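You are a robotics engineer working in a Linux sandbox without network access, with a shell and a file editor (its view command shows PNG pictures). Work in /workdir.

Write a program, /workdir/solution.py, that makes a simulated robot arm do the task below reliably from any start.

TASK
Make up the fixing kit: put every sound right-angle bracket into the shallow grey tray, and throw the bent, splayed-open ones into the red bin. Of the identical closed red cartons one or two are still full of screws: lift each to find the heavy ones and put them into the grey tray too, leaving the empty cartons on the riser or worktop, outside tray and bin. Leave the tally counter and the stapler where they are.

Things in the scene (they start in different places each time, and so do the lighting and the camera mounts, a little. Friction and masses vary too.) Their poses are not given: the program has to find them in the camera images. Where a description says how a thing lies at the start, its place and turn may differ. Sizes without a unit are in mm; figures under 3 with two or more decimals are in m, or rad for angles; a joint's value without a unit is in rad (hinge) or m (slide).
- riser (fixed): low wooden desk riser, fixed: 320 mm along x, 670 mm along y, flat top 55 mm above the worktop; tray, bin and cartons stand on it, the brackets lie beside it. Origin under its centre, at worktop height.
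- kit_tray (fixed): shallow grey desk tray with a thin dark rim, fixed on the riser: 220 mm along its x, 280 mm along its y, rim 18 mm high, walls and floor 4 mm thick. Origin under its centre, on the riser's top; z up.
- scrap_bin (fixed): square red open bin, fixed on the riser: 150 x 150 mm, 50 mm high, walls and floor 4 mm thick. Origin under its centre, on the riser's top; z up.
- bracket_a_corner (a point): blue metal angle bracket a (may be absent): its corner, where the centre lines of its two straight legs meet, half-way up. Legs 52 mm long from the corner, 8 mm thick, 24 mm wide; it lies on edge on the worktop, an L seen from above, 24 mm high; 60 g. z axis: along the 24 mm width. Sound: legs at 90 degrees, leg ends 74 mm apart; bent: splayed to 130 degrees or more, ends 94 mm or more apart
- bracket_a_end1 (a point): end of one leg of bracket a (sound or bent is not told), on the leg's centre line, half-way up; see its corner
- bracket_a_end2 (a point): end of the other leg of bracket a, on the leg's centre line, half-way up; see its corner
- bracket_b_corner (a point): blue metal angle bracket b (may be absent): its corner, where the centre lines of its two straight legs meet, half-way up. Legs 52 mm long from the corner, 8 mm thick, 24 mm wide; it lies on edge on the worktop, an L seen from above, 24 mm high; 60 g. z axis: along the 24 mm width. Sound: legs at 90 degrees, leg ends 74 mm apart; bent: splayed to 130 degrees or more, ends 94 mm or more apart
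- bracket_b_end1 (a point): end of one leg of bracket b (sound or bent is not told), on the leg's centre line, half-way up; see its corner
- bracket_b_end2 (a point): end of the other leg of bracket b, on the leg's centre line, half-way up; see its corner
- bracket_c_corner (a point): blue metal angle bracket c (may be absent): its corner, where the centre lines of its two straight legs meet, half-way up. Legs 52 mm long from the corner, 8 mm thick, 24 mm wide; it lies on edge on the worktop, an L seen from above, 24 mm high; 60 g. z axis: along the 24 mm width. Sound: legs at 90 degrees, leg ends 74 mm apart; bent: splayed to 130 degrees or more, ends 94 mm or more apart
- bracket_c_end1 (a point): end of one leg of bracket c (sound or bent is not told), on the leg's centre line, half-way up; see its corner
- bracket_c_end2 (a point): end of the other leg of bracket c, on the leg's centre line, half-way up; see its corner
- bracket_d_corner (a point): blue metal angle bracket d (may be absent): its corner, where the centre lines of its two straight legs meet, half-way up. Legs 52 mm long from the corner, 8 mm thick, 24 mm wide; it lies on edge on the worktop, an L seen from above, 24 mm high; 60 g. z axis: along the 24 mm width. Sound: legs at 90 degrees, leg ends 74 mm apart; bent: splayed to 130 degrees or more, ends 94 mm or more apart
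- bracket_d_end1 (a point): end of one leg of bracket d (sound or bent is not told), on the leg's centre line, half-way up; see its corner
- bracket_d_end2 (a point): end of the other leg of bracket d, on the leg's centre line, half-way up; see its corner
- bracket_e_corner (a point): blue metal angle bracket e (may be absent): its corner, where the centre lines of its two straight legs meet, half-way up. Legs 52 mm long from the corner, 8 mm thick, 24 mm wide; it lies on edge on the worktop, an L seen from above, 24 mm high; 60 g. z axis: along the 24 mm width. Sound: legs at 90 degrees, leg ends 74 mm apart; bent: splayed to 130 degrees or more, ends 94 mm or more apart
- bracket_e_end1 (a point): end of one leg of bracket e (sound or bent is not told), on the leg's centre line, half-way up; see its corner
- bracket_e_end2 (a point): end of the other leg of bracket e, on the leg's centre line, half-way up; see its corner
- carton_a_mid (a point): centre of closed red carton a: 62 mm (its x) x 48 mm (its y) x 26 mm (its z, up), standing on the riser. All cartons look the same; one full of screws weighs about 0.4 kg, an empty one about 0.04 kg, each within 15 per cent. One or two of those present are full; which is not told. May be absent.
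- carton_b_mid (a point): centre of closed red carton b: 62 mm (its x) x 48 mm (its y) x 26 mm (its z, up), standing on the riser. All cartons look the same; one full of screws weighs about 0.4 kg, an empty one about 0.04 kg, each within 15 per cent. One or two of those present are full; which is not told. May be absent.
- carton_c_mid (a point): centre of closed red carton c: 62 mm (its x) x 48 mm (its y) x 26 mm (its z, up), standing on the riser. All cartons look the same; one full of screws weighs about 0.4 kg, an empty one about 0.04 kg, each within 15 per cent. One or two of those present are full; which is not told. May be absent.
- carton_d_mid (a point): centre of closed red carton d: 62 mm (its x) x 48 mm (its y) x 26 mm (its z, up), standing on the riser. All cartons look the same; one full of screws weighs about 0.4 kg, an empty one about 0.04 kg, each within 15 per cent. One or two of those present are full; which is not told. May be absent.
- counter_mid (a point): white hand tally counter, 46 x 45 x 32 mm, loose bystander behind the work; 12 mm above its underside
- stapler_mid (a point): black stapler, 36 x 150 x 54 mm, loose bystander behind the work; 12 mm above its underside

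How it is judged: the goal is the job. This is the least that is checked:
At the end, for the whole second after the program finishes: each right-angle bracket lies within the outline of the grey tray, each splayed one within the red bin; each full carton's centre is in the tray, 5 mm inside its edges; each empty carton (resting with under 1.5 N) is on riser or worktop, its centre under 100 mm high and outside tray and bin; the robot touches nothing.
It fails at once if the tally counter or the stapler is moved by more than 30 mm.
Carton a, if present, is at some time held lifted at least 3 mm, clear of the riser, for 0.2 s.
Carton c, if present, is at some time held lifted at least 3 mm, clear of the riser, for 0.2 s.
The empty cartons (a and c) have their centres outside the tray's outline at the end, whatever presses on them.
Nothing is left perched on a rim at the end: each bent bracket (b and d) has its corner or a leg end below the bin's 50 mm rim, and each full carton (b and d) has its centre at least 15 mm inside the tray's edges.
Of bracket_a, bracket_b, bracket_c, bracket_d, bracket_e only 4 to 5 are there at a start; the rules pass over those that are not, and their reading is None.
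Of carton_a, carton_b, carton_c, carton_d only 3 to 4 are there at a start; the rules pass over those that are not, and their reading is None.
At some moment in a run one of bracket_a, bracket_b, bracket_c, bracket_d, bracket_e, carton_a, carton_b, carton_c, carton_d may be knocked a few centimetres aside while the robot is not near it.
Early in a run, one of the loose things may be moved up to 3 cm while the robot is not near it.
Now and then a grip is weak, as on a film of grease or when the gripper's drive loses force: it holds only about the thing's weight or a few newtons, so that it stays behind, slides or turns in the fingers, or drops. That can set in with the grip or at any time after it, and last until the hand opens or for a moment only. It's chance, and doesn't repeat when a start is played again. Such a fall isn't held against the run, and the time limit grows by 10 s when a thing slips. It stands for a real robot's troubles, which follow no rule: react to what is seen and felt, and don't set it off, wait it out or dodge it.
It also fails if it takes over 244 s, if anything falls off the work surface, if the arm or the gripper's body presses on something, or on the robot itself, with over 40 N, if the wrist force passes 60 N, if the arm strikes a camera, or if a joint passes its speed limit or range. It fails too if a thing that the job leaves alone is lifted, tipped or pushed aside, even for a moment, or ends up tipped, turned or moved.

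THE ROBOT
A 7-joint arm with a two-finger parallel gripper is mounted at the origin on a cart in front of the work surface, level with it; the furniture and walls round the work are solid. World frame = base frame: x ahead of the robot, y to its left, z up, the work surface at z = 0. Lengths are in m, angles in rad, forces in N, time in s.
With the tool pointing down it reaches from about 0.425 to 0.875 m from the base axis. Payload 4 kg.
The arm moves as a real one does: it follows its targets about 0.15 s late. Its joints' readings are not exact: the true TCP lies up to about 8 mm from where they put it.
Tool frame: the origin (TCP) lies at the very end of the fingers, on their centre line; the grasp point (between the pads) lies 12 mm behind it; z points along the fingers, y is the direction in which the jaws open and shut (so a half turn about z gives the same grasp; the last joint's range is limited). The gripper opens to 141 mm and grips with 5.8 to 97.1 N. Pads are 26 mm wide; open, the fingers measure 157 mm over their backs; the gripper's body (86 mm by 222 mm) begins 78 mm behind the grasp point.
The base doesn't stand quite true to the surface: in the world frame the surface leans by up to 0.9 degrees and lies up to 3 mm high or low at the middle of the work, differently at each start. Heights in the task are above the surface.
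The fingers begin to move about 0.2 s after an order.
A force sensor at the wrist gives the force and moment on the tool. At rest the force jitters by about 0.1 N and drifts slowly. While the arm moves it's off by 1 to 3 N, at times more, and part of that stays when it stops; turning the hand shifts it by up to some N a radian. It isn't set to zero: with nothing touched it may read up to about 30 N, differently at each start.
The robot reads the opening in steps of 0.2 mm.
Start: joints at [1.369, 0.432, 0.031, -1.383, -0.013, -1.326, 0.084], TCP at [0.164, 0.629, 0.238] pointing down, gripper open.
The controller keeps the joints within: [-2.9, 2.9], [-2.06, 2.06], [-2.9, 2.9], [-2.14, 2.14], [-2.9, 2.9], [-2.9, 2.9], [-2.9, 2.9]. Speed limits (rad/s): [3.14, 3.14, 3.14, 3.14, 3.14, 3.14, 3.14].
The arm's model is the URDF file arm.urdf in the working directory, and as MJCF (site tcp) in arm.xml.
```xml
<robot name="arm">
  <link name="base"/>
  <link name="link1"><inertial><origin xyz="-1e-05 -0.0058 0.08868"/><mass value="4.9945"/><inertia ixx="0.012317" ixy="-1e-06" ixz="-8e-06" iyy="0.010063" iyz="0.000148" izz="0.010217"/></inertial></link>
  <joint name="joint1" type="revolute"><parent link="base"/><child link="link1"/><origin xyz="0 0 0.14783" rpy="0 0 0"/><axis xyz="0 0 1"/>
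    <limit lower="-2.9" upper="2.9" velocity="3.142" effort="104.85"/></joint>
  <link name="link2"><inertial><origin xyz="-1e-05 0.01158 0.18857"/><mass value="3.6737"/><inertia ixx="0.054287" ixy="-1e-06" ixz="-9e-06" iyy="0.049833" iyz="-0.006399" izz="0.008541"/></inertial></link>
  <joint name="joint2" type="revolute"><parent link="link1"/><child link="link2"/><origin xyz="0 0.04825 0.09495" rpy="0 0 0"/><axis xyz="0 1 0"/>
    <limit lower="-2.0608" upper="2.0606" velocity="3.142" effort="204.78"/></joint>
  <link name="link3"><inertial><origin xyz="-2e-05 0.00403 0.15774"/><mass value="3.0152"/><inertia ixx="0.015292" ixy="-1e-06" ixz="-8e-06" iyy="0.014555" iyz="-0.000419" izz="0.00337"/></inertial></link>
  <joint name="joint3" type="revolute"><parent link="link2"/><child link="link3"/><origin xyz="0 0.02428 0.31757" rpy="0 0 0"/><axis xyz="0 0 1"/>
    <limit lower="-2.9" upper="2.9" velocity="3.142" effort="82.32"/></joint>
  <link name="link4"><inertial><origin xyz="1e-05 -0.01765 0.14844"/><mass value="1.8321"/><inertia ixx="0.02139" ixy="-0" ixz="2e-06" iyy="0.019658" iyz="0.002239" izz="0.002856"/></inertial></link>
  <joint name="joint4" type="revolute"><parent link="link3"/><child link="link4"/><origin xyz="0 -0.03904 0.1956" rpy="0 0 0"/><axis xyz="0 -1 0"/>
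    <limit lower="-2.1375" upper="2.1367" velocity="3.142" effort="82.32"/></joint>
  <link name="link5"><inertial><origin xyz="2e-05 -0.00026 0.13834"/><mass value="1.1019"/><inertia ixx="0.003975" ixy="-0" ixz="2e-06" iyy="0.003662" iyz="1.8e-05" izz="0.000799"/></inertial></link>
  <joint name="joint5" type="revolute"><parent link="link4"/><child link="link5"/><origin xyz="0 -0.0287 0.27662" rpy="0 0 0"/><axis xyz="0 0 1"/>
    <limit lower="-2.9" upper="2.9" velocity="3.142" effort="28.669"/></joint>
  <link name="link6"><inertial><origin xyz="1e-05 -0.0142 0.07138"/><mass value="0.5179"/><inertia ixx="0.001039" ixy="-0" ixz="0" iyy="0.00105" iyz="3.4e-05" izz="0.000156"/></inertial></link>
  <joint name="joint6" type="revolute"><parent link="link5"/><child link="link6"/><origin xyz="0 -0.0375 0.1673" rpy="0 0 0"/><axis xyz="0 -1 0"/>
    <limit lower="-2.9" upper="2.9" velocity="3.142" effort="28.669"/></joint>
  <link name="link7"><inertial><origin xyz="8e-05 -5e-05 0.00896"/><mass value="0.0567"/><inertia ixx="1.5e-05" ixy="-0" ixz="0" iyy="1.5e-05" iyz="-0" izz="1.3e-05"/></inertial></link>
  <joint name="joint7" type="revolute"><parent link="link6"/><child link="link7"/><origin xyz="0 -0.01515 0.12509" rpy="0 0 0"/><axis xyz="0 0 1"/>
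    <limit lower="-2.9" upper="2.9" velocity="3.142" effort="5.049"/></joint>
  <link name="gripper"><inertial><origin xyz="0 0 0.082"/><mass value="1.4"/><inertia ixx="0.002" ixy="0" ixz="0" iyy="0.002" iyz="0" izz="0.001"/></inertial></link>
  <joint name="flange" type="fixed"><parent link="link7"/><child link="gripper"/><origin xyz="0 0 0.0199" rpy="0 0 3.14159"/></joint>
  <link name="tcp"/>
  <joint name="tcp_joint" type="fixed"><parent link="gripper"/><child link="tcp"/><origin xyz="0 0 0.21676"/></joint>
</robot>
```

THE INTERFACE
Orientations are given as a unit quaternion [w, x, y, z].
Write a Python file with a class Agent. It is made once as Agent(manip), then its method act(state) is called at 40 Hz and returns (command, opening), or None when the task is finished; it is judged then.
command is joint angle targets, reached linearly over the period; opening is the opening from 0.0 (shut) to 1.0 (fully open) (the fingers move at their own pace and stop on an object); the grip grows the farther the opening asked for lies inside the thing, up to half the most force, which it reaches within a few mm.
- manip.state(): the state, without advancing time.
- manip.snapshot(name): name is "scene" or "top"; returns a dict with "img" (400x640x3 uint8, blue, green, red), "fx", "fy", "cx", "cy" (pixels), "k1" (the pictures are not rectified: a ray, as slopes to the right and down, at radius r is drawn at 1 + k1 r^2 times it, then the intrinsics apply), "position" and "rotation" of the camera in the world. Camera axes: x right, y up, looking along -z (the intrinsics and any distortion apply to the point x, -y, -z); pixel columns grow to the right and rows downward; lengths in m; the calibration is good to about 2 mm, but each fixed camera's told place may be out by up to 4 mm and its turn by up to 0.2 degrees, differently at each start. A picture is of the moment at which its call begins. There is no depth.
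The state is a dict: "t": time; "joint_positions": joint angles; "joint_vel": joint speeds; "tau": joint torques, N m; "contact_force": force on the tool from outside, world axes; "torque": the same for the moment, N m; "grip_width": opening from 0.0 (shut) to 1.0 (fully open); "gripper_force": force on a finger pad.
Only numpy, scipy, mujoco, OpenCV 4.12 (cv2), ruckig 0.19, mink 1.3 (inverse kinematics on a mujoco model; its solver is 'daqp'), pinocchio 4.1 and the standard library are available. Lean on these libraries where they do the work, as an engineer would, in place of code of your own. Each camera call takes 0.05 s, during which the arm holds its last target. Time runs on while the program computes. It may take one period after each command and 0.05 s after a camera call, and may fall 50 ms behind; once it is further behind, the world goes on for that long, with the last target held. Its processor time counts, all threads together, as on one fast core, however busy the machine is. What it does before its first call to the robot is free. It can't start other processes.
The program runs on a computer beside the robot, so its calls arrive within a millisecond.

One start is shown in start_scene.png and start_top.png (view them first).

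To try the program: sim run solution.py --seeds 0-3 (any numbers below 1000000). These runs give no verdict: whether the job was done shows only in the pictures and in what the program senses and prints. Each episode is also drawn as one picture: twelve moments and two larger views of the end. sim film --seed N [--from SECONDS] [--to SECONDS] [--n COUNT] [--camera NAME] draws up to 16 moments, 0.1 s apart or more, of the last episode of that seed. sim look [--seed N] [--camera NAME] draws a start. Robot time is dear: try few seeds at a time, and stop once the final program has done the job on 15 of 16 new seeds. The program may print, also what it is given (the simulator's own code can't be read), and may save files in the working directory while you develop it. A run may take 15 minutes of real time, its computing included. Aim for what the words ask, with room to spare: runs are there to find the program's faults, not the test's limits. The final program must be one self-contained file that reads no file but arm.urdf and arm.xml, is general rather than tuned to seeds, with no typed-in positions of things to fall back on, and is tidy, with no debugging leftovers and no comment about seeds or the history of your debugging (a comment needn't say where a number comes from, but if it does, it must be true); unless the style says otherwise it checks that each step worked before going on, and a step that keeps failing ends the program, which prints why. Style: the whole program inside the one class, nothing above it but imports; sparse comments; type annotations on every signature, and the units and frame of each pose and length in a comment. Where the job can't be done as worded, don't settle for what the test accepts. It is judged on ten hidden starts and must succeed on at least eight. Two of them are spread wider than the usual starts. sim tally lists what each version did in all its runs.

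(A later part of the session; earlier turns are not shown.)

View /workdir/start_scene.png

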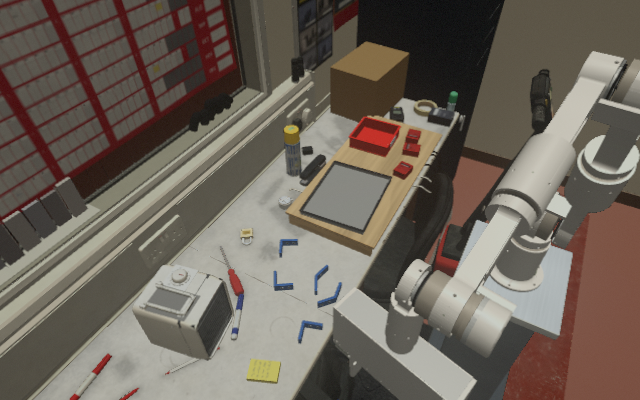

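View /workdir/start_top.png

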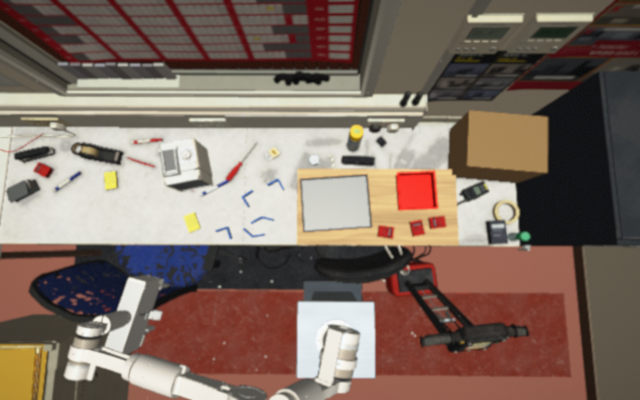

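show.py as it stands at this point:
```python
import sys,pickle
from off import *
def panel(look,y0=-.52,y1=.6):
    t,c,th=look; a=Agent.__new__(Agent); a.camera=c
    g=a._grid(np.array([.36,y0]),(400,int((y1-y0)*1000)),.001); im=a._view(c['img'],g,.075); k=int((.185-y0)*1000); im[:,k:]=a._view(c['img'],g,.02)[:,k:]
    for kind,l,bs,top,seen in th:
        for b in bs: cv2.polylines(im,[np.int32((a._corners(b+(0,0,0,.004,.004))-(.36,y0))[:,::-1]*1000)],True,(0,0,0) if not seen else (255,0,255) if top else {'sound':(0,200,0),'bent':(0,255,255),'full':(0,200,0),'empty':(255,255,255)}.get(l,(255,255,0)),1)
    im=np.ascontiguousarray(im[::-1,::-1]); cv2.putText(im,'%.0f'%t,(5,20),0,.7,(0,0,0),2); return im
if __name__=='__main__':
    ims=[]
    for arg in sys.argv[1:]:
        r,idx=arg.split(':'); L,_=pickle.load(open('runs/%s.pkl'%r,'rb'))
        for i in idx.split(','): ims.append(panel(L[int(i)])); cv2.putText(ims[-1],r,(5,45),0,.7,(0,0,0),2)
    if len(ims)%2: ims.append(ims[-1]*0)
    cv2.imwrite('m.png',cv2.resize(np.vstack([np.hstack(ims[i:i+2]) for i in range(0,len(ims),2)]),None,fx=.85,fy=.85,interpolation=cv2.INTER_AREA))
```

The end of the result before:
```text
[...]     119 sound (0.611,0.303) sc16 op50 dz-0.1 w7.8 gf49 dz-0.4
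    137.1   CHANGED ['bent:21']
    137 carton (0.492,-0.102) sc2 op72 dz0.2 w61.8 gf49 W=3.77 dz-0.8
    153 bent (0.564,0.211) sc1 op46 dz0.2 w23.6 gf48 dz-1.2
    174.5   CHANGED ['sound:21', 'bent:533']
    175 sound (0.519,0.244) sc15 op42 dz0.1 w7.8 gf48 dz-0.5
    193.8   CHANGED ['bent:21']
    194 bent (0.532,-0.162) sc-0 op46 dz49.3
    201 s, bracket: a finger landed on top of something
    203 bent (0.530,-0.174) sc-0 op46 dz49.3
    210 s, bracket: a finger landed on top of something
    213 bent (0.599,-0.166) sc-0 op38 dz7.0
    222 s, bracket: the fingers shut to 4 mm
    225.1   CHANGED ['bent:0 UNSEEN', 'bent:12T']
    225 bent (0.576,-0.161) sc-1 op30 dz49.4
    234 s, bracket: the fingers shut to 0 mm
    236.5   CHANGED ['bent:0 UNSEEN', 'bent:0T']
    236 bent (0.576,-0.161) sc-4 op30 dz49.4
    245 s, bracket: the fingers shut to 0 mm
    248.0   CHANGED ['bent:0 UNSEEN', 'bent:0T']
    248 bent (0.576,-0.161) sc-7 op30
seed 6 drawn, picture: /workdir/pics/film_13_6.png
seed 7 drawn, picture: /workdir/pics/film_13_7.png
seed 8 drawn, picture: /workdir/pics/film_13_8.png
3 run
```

```bash
cd /workdir; python3 show.py 475488:2,7,10,-1 475516:2,3,5,6,-1 475427:2,3,6,7,8,12,-1
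```

View /workdir/m.png

View /workdir/pics/film_13_6.png

View /workdir/pics/film_13_7.png

View /workdir/pics/film_13_8.png

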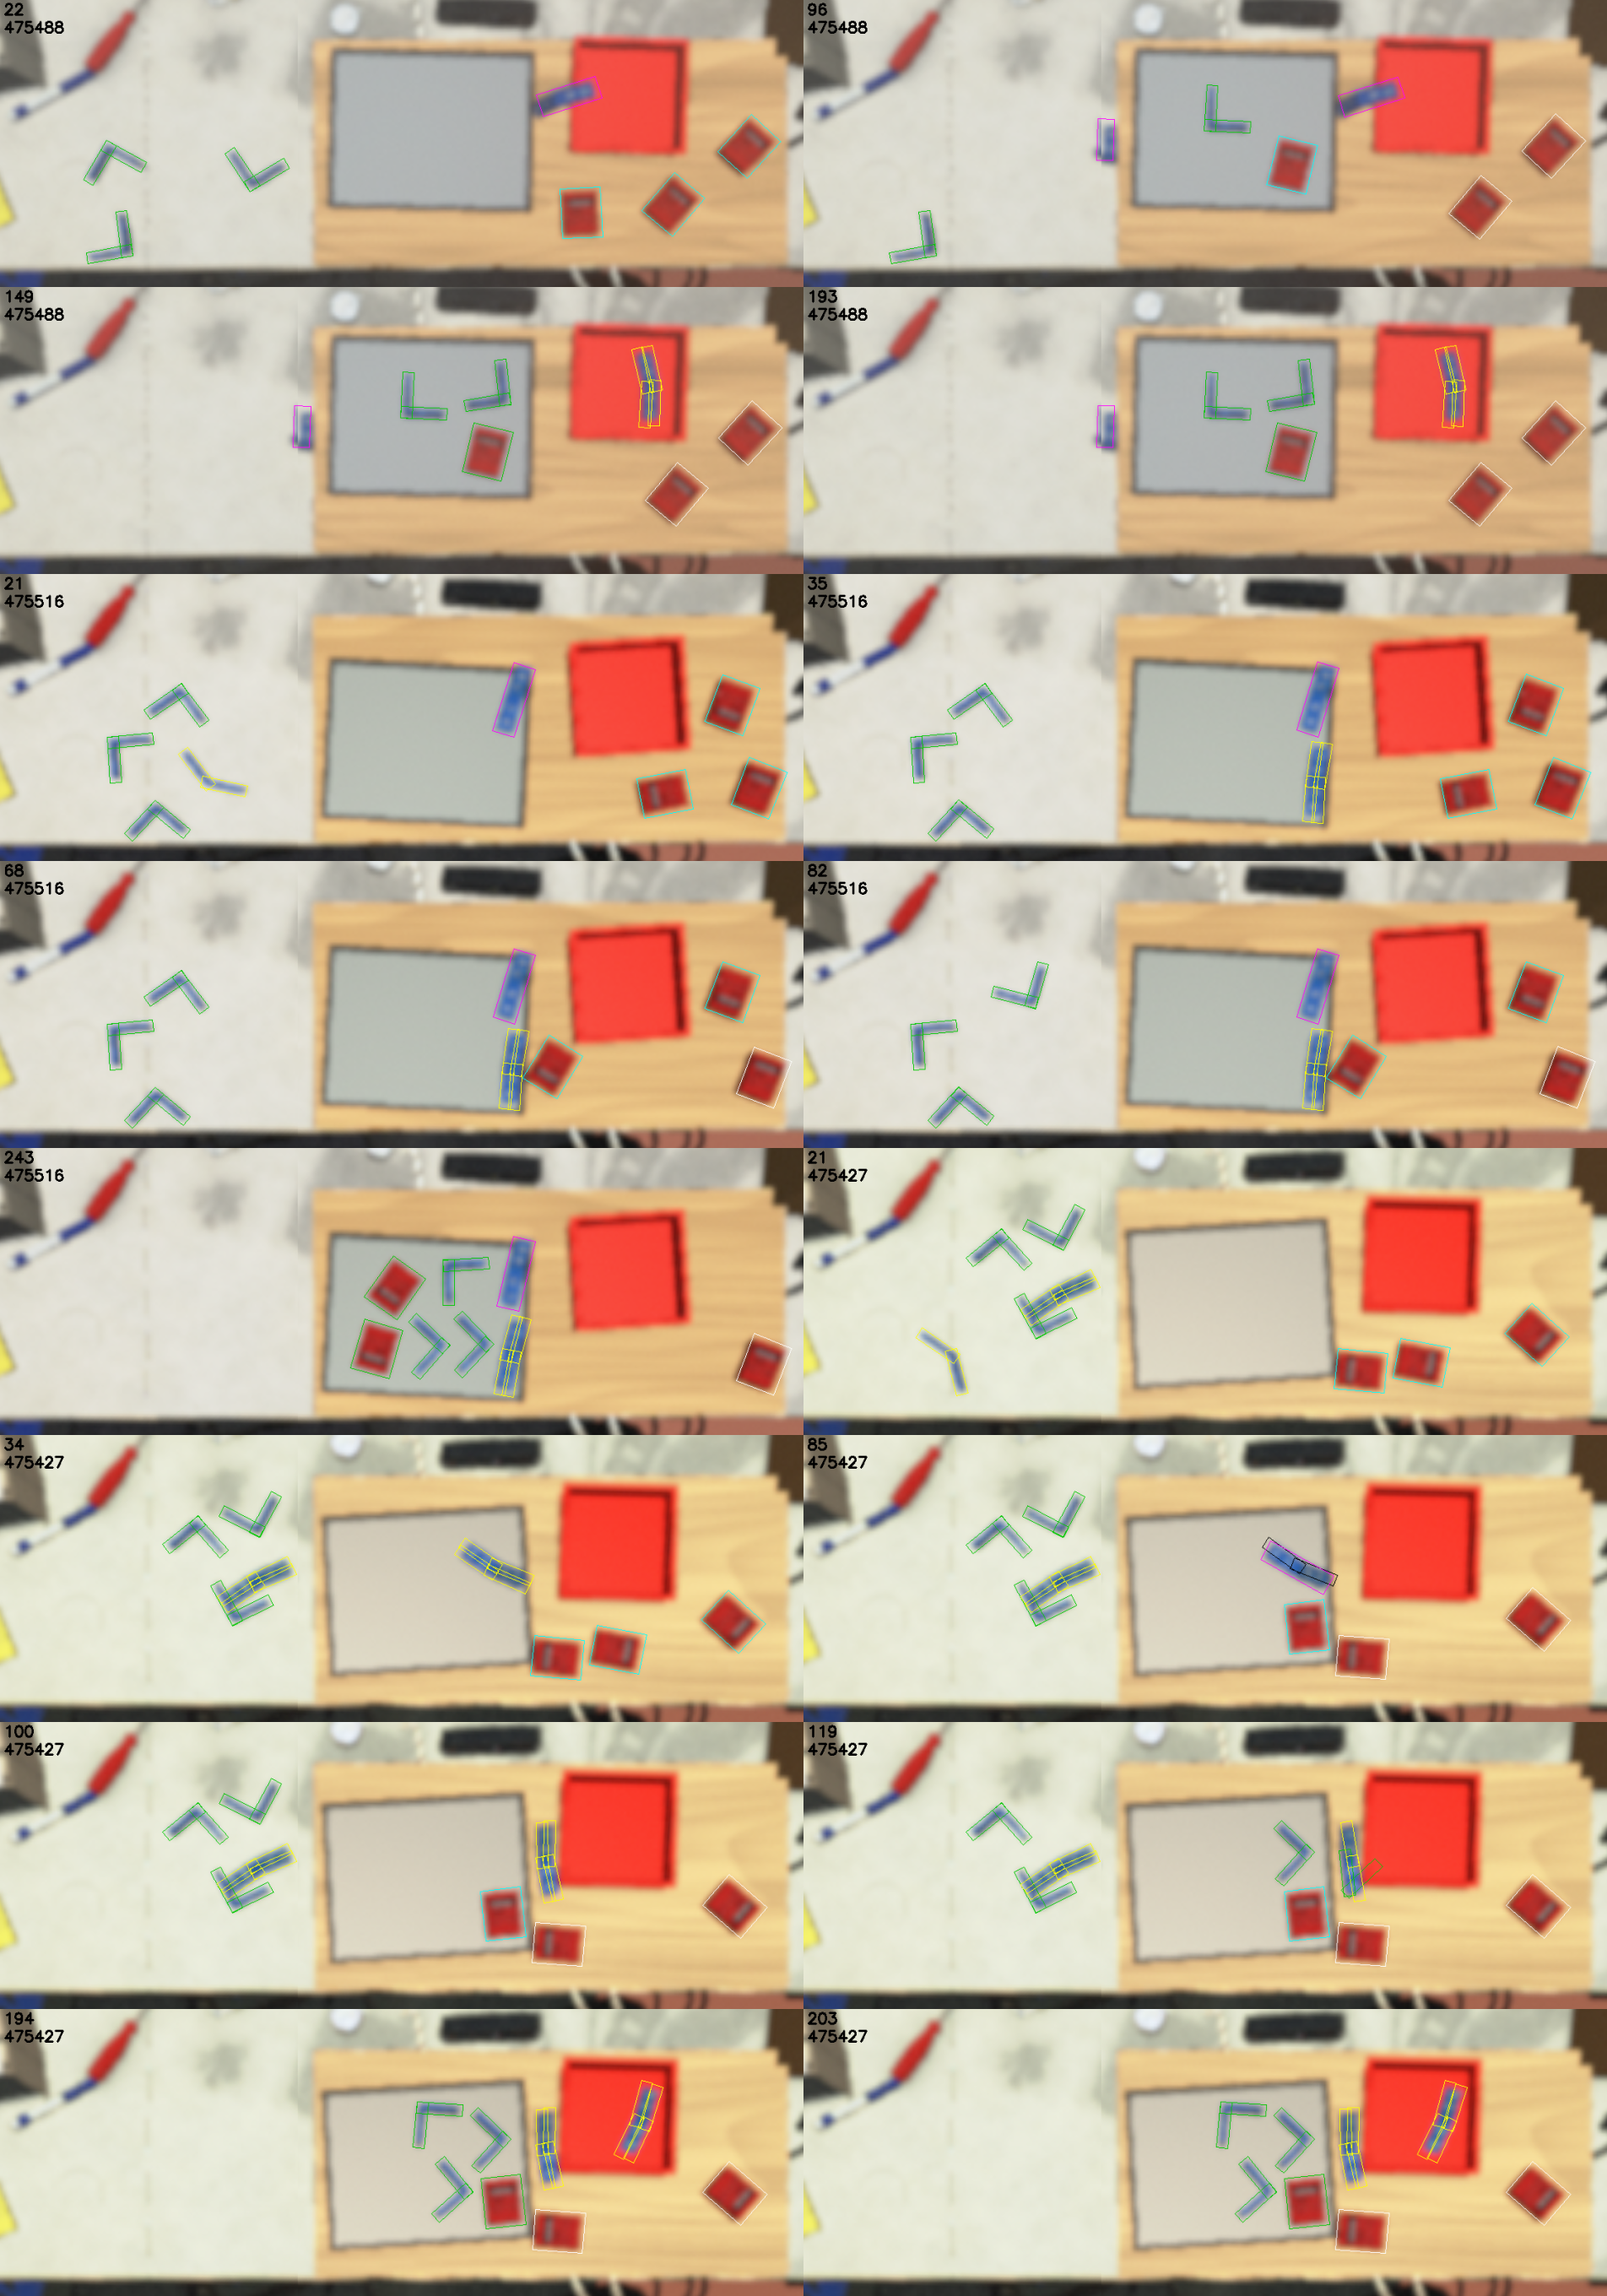

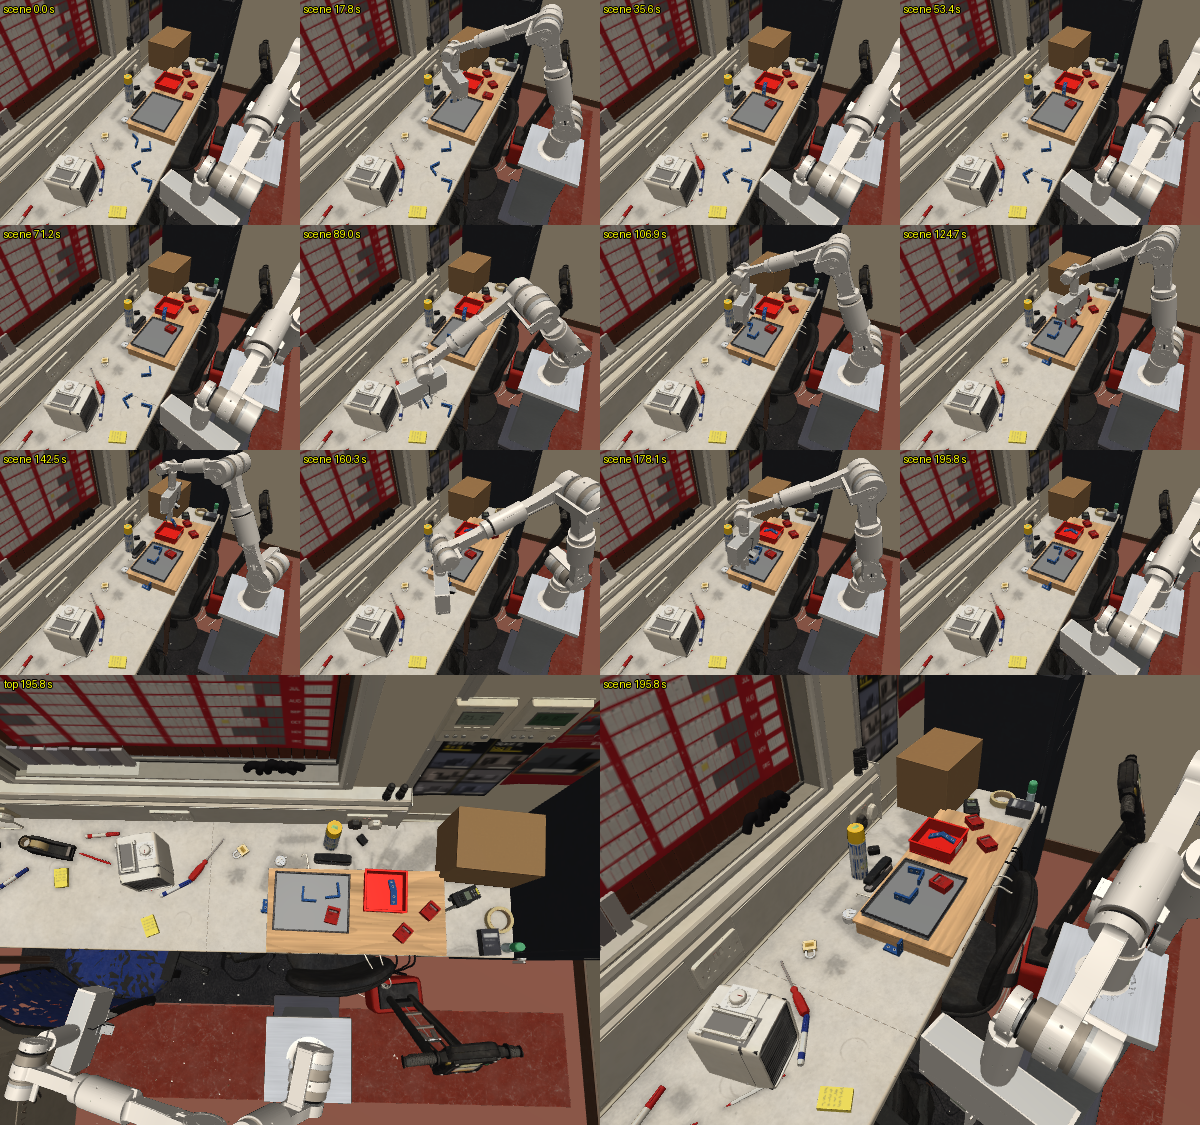

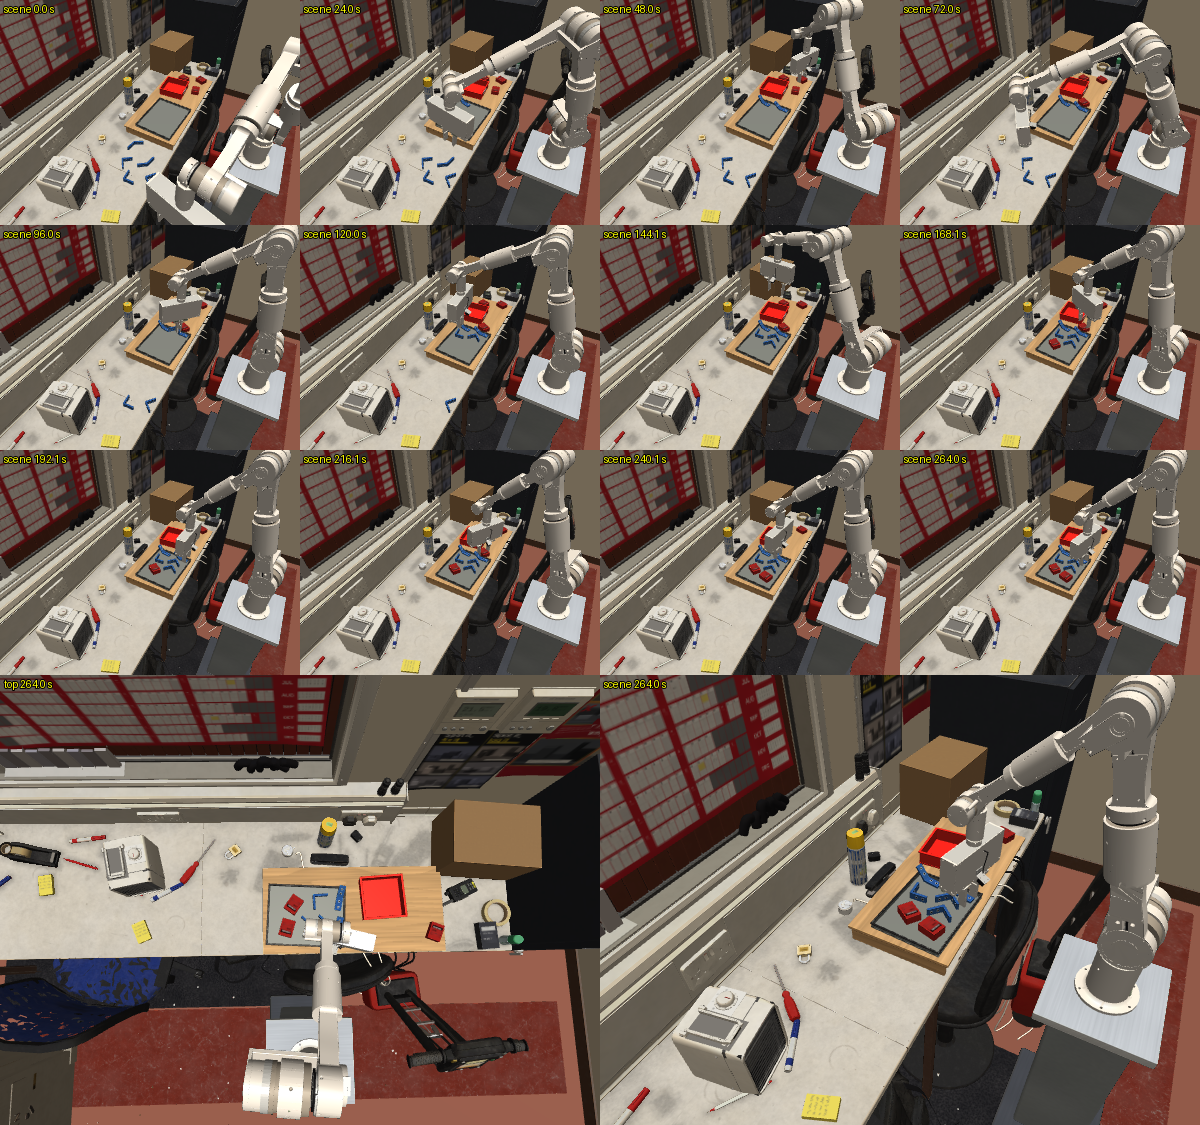

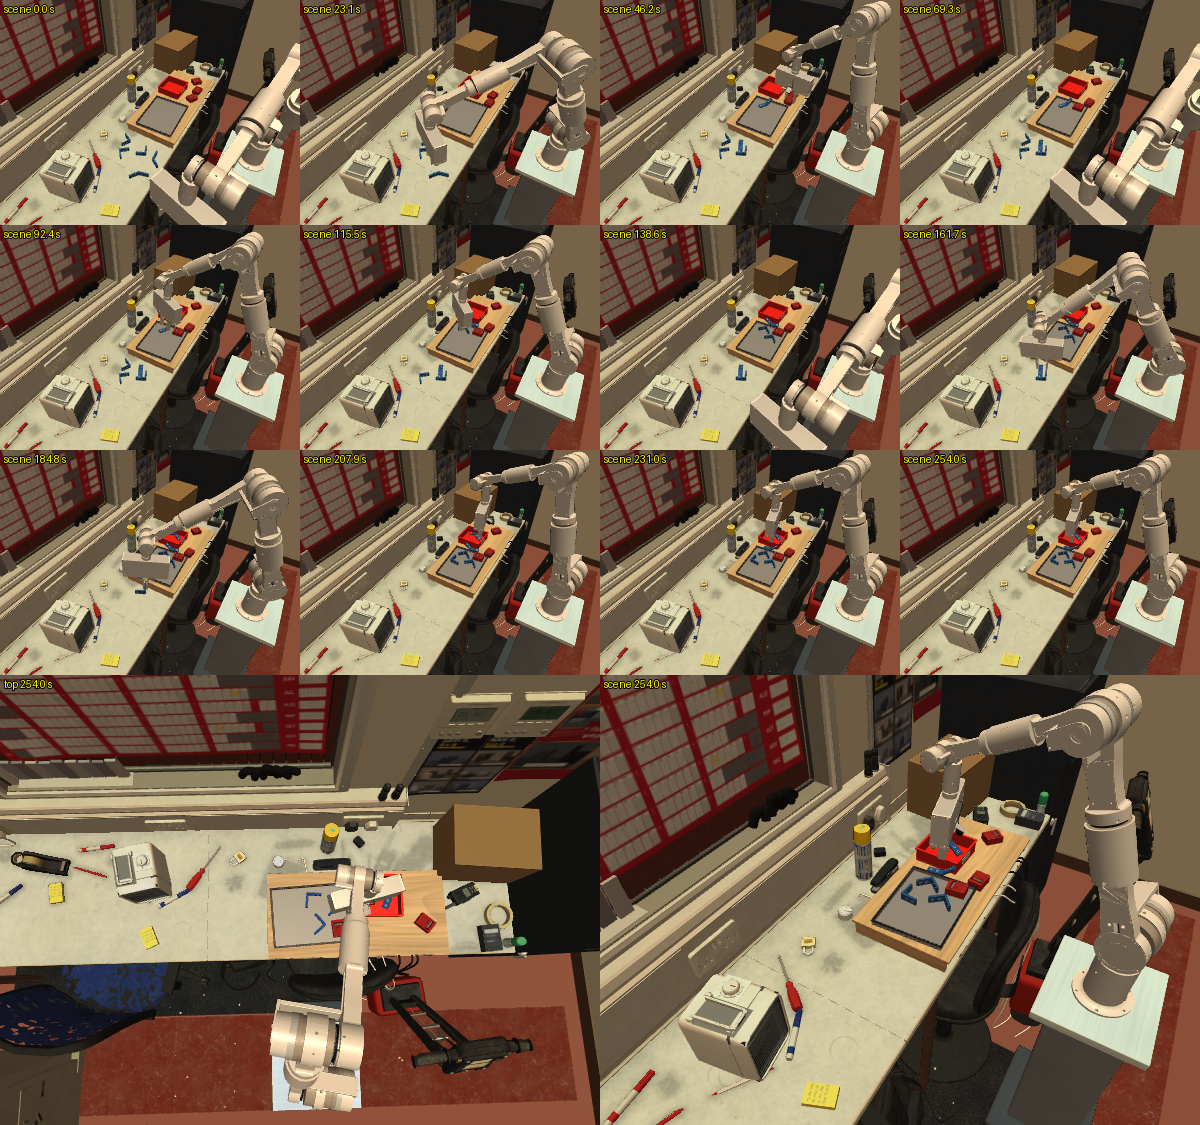

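```bash
cd /workdir; cat > weak.py <<'E'
import pickle,numpy as np,glob,sys,itertools
for f in (sorted(glob.glob('runs/*.pkl')) if len(sys.argv)<2 else ['runs/%s.pkl'%r for r in sys.argv[1:]]):
    _,g=pickle.load(open(f,'rb')); w=g[:,1]; gf=g[:,2]
    still=np.r_[False,np.abs(np.diff(w))<3e-4]
    weak=still&(gf>.05)&(gf<40)&(np.min(np.abs(w[:,None]-[.008,.024,.048,.062]),1)<.0007)
    k=0
    for v,gr in itertools.groupby(weak):
        n=len(list(gr))
        if v and (n>3 or gf[k-1]>45 and gf[min(k+n+1,len(gf)-1)]>45): print(f,'t=%.1f for %.2fs w=%.1f'%(g[k,0],n*.025,w[k]*1e3),'before',gf[k-3:k].round(0),'gf',gf[k:k+n:max(1,n//8)].round(1),'after',gf[k+n:k+n+4].round(0),(w[k+n:k+n+4]*1e3).round(0),'z',(g[[k,k+n-1],8]*1e3).round(0))
        k+=n
E
python3 weak.py; sim tally
```

```text
runs/297522.pkl t=43.3 for 0.33s w=23.5 before [5. 1. 0.] gf [1.2 5.  4.5 2.5 2.5 2.2 2.8 3.  3.  2.8 2.2 1.9 0.7] after [0. 0. 0. 0.] [24. 24. 24. 24.] z [53. 71.]
runs/297522.pkl t=55.4 for 0.12s w=62.0 before [48. 48. 48.] gf [36.4 15.3  6.5  4.   3.4] after [49. 49. 49. 49.] [62. 62. 62. 62.] z [101. 106.]
runs/297522.pkl t=116.1 for 0.33s w=23.3 before [11. 12. 12.] gf [12.2 12.1 12.2 12.2 12.2 12.2 12.2 12.2 12.  11.1  8.7  5.5  0.8] after [0. 0. 0. 0.] [24. 24. 24. 24.] z [57. 75.]
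runs/297522.pkl t=132.9 for 0.33s w=23.3 before [13. 13. 14.] gf [13.7 13.7 13.8 13.7 13.8 13.7 13.7 13.7 13.5 12.3 10.1  7.   2.2] after [0. 0. 0. 0.] [24. 24. 24. 24.] z [57. 75.]
runs/297522.pkl t=149.7 for 0.30s w=23.5 before [5. 5. 5.] gf [5.6 4.9 5.4 5.1 5.4 5.2 5.2 5.2 4.9 4.4 3.6 0.7] after [0. 0. 0. 0.] [24. 24. 24. 24.] z [57. 76.]
runs/297562.pkl t=24.2 for 0.33s w=23.3 before [5. 4. 3.] gf [5.3 7.4 7.5 7.5 7.9 7.8 6.8 7.2 6.6 6.7 6.7 5.7 1.1] after [0. 0. 0. 0.] [24. 24. 24. 24.] z [54. 72.]
runs/297562.pkl t=43.2 for 0.33s w=23.5 before [4. 3. 2.] gf [2.  2.7 3.1 2.7 2.9 2.2 2.9 2.8 2.7 2.6 2.6 2.7 1.3] after [0. 0. 0. 0.] [24. 24. 24. 24.] z [55. 73.]
runs/297562.pkl t=56.0 for 0.15s w=62.0 before [48. 48. 48.] gf [36.4 15.3  6.6  4.3  3.7  3.5] after [49. 49. 49. 49.] [62. 62. 62. 62.] z [105. 103.]
runs/297562.pkl t=74.2 for 0.08s w=7.9 before [49. 49. 49.] gf [27.3 11.5  6.8] after [49. 49. 49. 49.] [8. 8. 8. 8.] z [92. 91.]
runs/297562.pkl t=110.5 for 0.28s w=23.5 before [1. 0. 1.] gf [0.2 0.6 0.6 0.5 0.9 0.4 0.9 0.6 0.6 0.6 0.3] after [0. 0. 0. 0.] [24. 24. 24. 24.] z [55. 65.]
runs/297562.pkl t=145.4 for 0.28s w=23.5 before [3. 2. 2.] gf [2.5 2.5 2.4 2.4 2.3 2.4 2.4 2.8 2.9 3.  1.2] after [0. 0. 0. 0.] [24. 24. 24. 24.] z [55. 68.]
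runs/297602.pkl t=23.4 for 0.28s w=23.6 before [2. 2. 1.] gf [2.2 3.6 2.4 1.9 1.3 1.7 3.4 2.4 0.2 0.3 4.7] after [0. 0. 0. 0.] [24. 24. 24. 24.] z [54. 68.]
runs/297602.pkl t=98.0 for 0.30s w=23.3 before [15. 15. 15.] gf [15.1 15.  14.9 15.1 15.  15.  14.6 13.8 13.5 11.8  9.6  5.4] after [0. 0. 0. 0.] [24. 24. 24. 24.] z [56. 70.]
runs/297602.pkl t=115.3 for 0.33s w=23.3 before [15. 15. 15.] gf [15.  15.1 15.1 15.1 15.1 15.1 15.  14.9 14.3 13.  10.7  7.2  1.2] after [0. 0. 0. 0.] [24. 24. 24. 24.] z [57. 75.]
runs/297602.pkl t=133.1 for 0.08s w=7.9 before [49. 49. 49.] gf [27.3 11.5  6.7] after [49. 49. 49. 49.] [8. 8. 8. 8.] z [62. 60.]
runs/297716.pkl t=24.1 for 0.25s w=23.5 before [0. 0. 4.] gf [5.  2.8 1.2 1.6 2.7 3.3 2.1 1.2 3.3 4.5] after [0. 1. 0. 0.] [24. 24. 24. 24.] z [61. 71.]
runs/297716.pkl t=42.6 for 0.28s w=23.6 before [1. 4. 4.] gf [1.  1.3 3.7 3.7 1.2 1.2 4.  4.4 1.2 0.9 3.9] after [0. 0. 0. 0.] [24. 24. 24. 24.] z [62. 76.]
runs/297716.pkl t=114.4 for 0.28s w=23.5 before [4. 1. 0.] gf [2.4 5.5 4.  1.8 1.3 2.1 3.1 3.1 1.9 1.3 3.7] after [0. 0. 0. 0.] [24. 24. 24. 24.] z [61. 75.]
runs/297716.pkl t=130.2 for 0.25s w=23.6 before [4. 1. 1.] gf [4.8 2.7 0.7 1.9 4.8 3.2 1.2 1.3 3.8 3.3] after [0. 0. 0. 0.] [24. 24. 24. 24.] z [61. 71.]
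runs/475427.pkl t=108.8 for 7.40s w=7.9 before [49. 49. 49.] gf [39.  23.5 23.5 23.5 23.5 23.5 23.5 23.5] after [0. 0. 0. 0.] [ 9. 11. 14. 17.] z [ 1. 58.]
runs/475516.pkl t=28.1 for 3.35s w=7.9 before [49. 49. 49.] gf [35.9 26.8 26.8 26.8 26.8 26.8 26.8 26.8 26.8] after [0. 0. 0. 0.] [ 9. 11. 14. 16.] z [  6. 140.]
runs/475516.pkl t=43.7 for 5.23s w=48.0 before [48. 48. 49.] gf [20.4  4.9  4.9  4.9  4.9  4.9  4.9  4.9  4.9] after [0. 0. 0. 0.] [49. 51. 54. 57.] z [52. 48.]
runs/475516.pkl t=90.5 for 0.10s w=7.9 before [49. 49. 49.] gf [27.3 11.5  6.   4.8] after [49. 49. 49. 49.] [8. 8. 8. 8.] z [53. 57.]
runs/709181.pkl t=20.7 for 0.30s w=23.5 before [2. 1. 2.] gf [4.6 3.6 2.1 2.3 2.7 3.1 2.8 2.5 2.6 2.7 1.5 0.3] after [0. 0. 0. 0.] [24. 24. 24. 24.] z [58. 80.]
runs/709181.pkl t=36.9 for 0.28s w=23.5 before [2. 4. 3.] gf [1.4 1.7 3.1 3.1 2.5 2.1 2.6 2.7 2.4 1.7 1. ] after [0. 0. 0. 0.] [24. 24. 24. 24.] z [59. 75.]
runs/709181.pkl t=100.1 for 0.28s w=23.5 before [0. 3. 6.] gf [3.9 2.1 1.9 3.1 3.6 2.9 2.6 2.6 3.  2.7 0.4] after [0. 0. 0. 0.] [24. 24. 24. 24.] z [59. 76.]
runs/709181.pkl t=114.0 for 0.30s w=23.5 before [2. 5. 3.] gf [3.2 3.1 2.8 3.7 2.6 3.4 3.1 2.9 3.4 2.9 3.  0.5] after [0. 0. 0. 0.] [24. 24. 24. 24.] z [59. 76.]
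runs/709181.pkl t=127.5 for 0.28s w=23.6 before [2. 4. 3.] gf [2.9 2.9 2.4 3.3 2.8 2.9 2.8 2.8 3.  2.6 1.1] after [0. 0. 0. 0.] [24. 24. 24. 24.] z [58. 75.]
runs/709183.pkl t=20.4 for 0.28s w=23.6 before [4. 0. 0.] gf [0.2 1.8 3.7 3.9 3.8 2.8 1.6 0.3 0.1 4.  0.3] after [0. 0. 0. 0.] [24. 24. 24. 24.] z [58. 75.]
runs/709183.pkl t=82.1 for 0.28s w=23.5 before [1. 1. 3.] gf [6.1 5.9 3.1 1.9 2.3 3.2 3.9 3.8 3.4 2.8 0.7] after [0. 0. 0. 0.] [24. 24. 24. 24.] z [60. 77.]
runs/709183.pkl t=95.9 for 0.28s w=23.6 before [7. 5. 7.] gf [4.7 6.3 5.1 5.9 5.4 5.7 5.6 5.5 5.2 3.2 0.6] after [0. 0. 0. 0.] [24. 24. 24. 24.] z [61. 78.]
runs/709183.pkl t=110.3 for 0.30s w=23.3 before [6. 7. 7.] gf [7.4 6.8 7.3 7.  7.1 7.  7.  7.1 6.7 6.6 6.  3.3] after [0. 0. 0. 0.] [24. 24. 24. 24.] z [61. 78.]
version 1, dump.py: 3 runs, on seeds 0-2; peak wrist force 1 N, highest fall 0 mm, largest shift of a thing to be left alone 0 mm
version 2, exp1.py: 1 runs, on seeds 0; peak wrist force 8 N, highest fall 679 mm, largest shift of a thing to be left alone 0 mm
version 3, dev.py: 2 runs, on seeds 0-1; peak wrist force 28 N, highest fall 0 mm, largest shift of a thing to be left alone 0 mm
version 4, dev.py: 4 runs, on seeds 2-5; peak wrist force 35 N, highest fall 0 mm, largest shift of a thing to be left alone 0 mm
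version 5, dev.py: 3 runs, on seeds 6-8; peak wrist force 39 N, highest fall 61 mm, largest shift of a thing to be left alone 0 mm
The program as it stands hasn't run.
```

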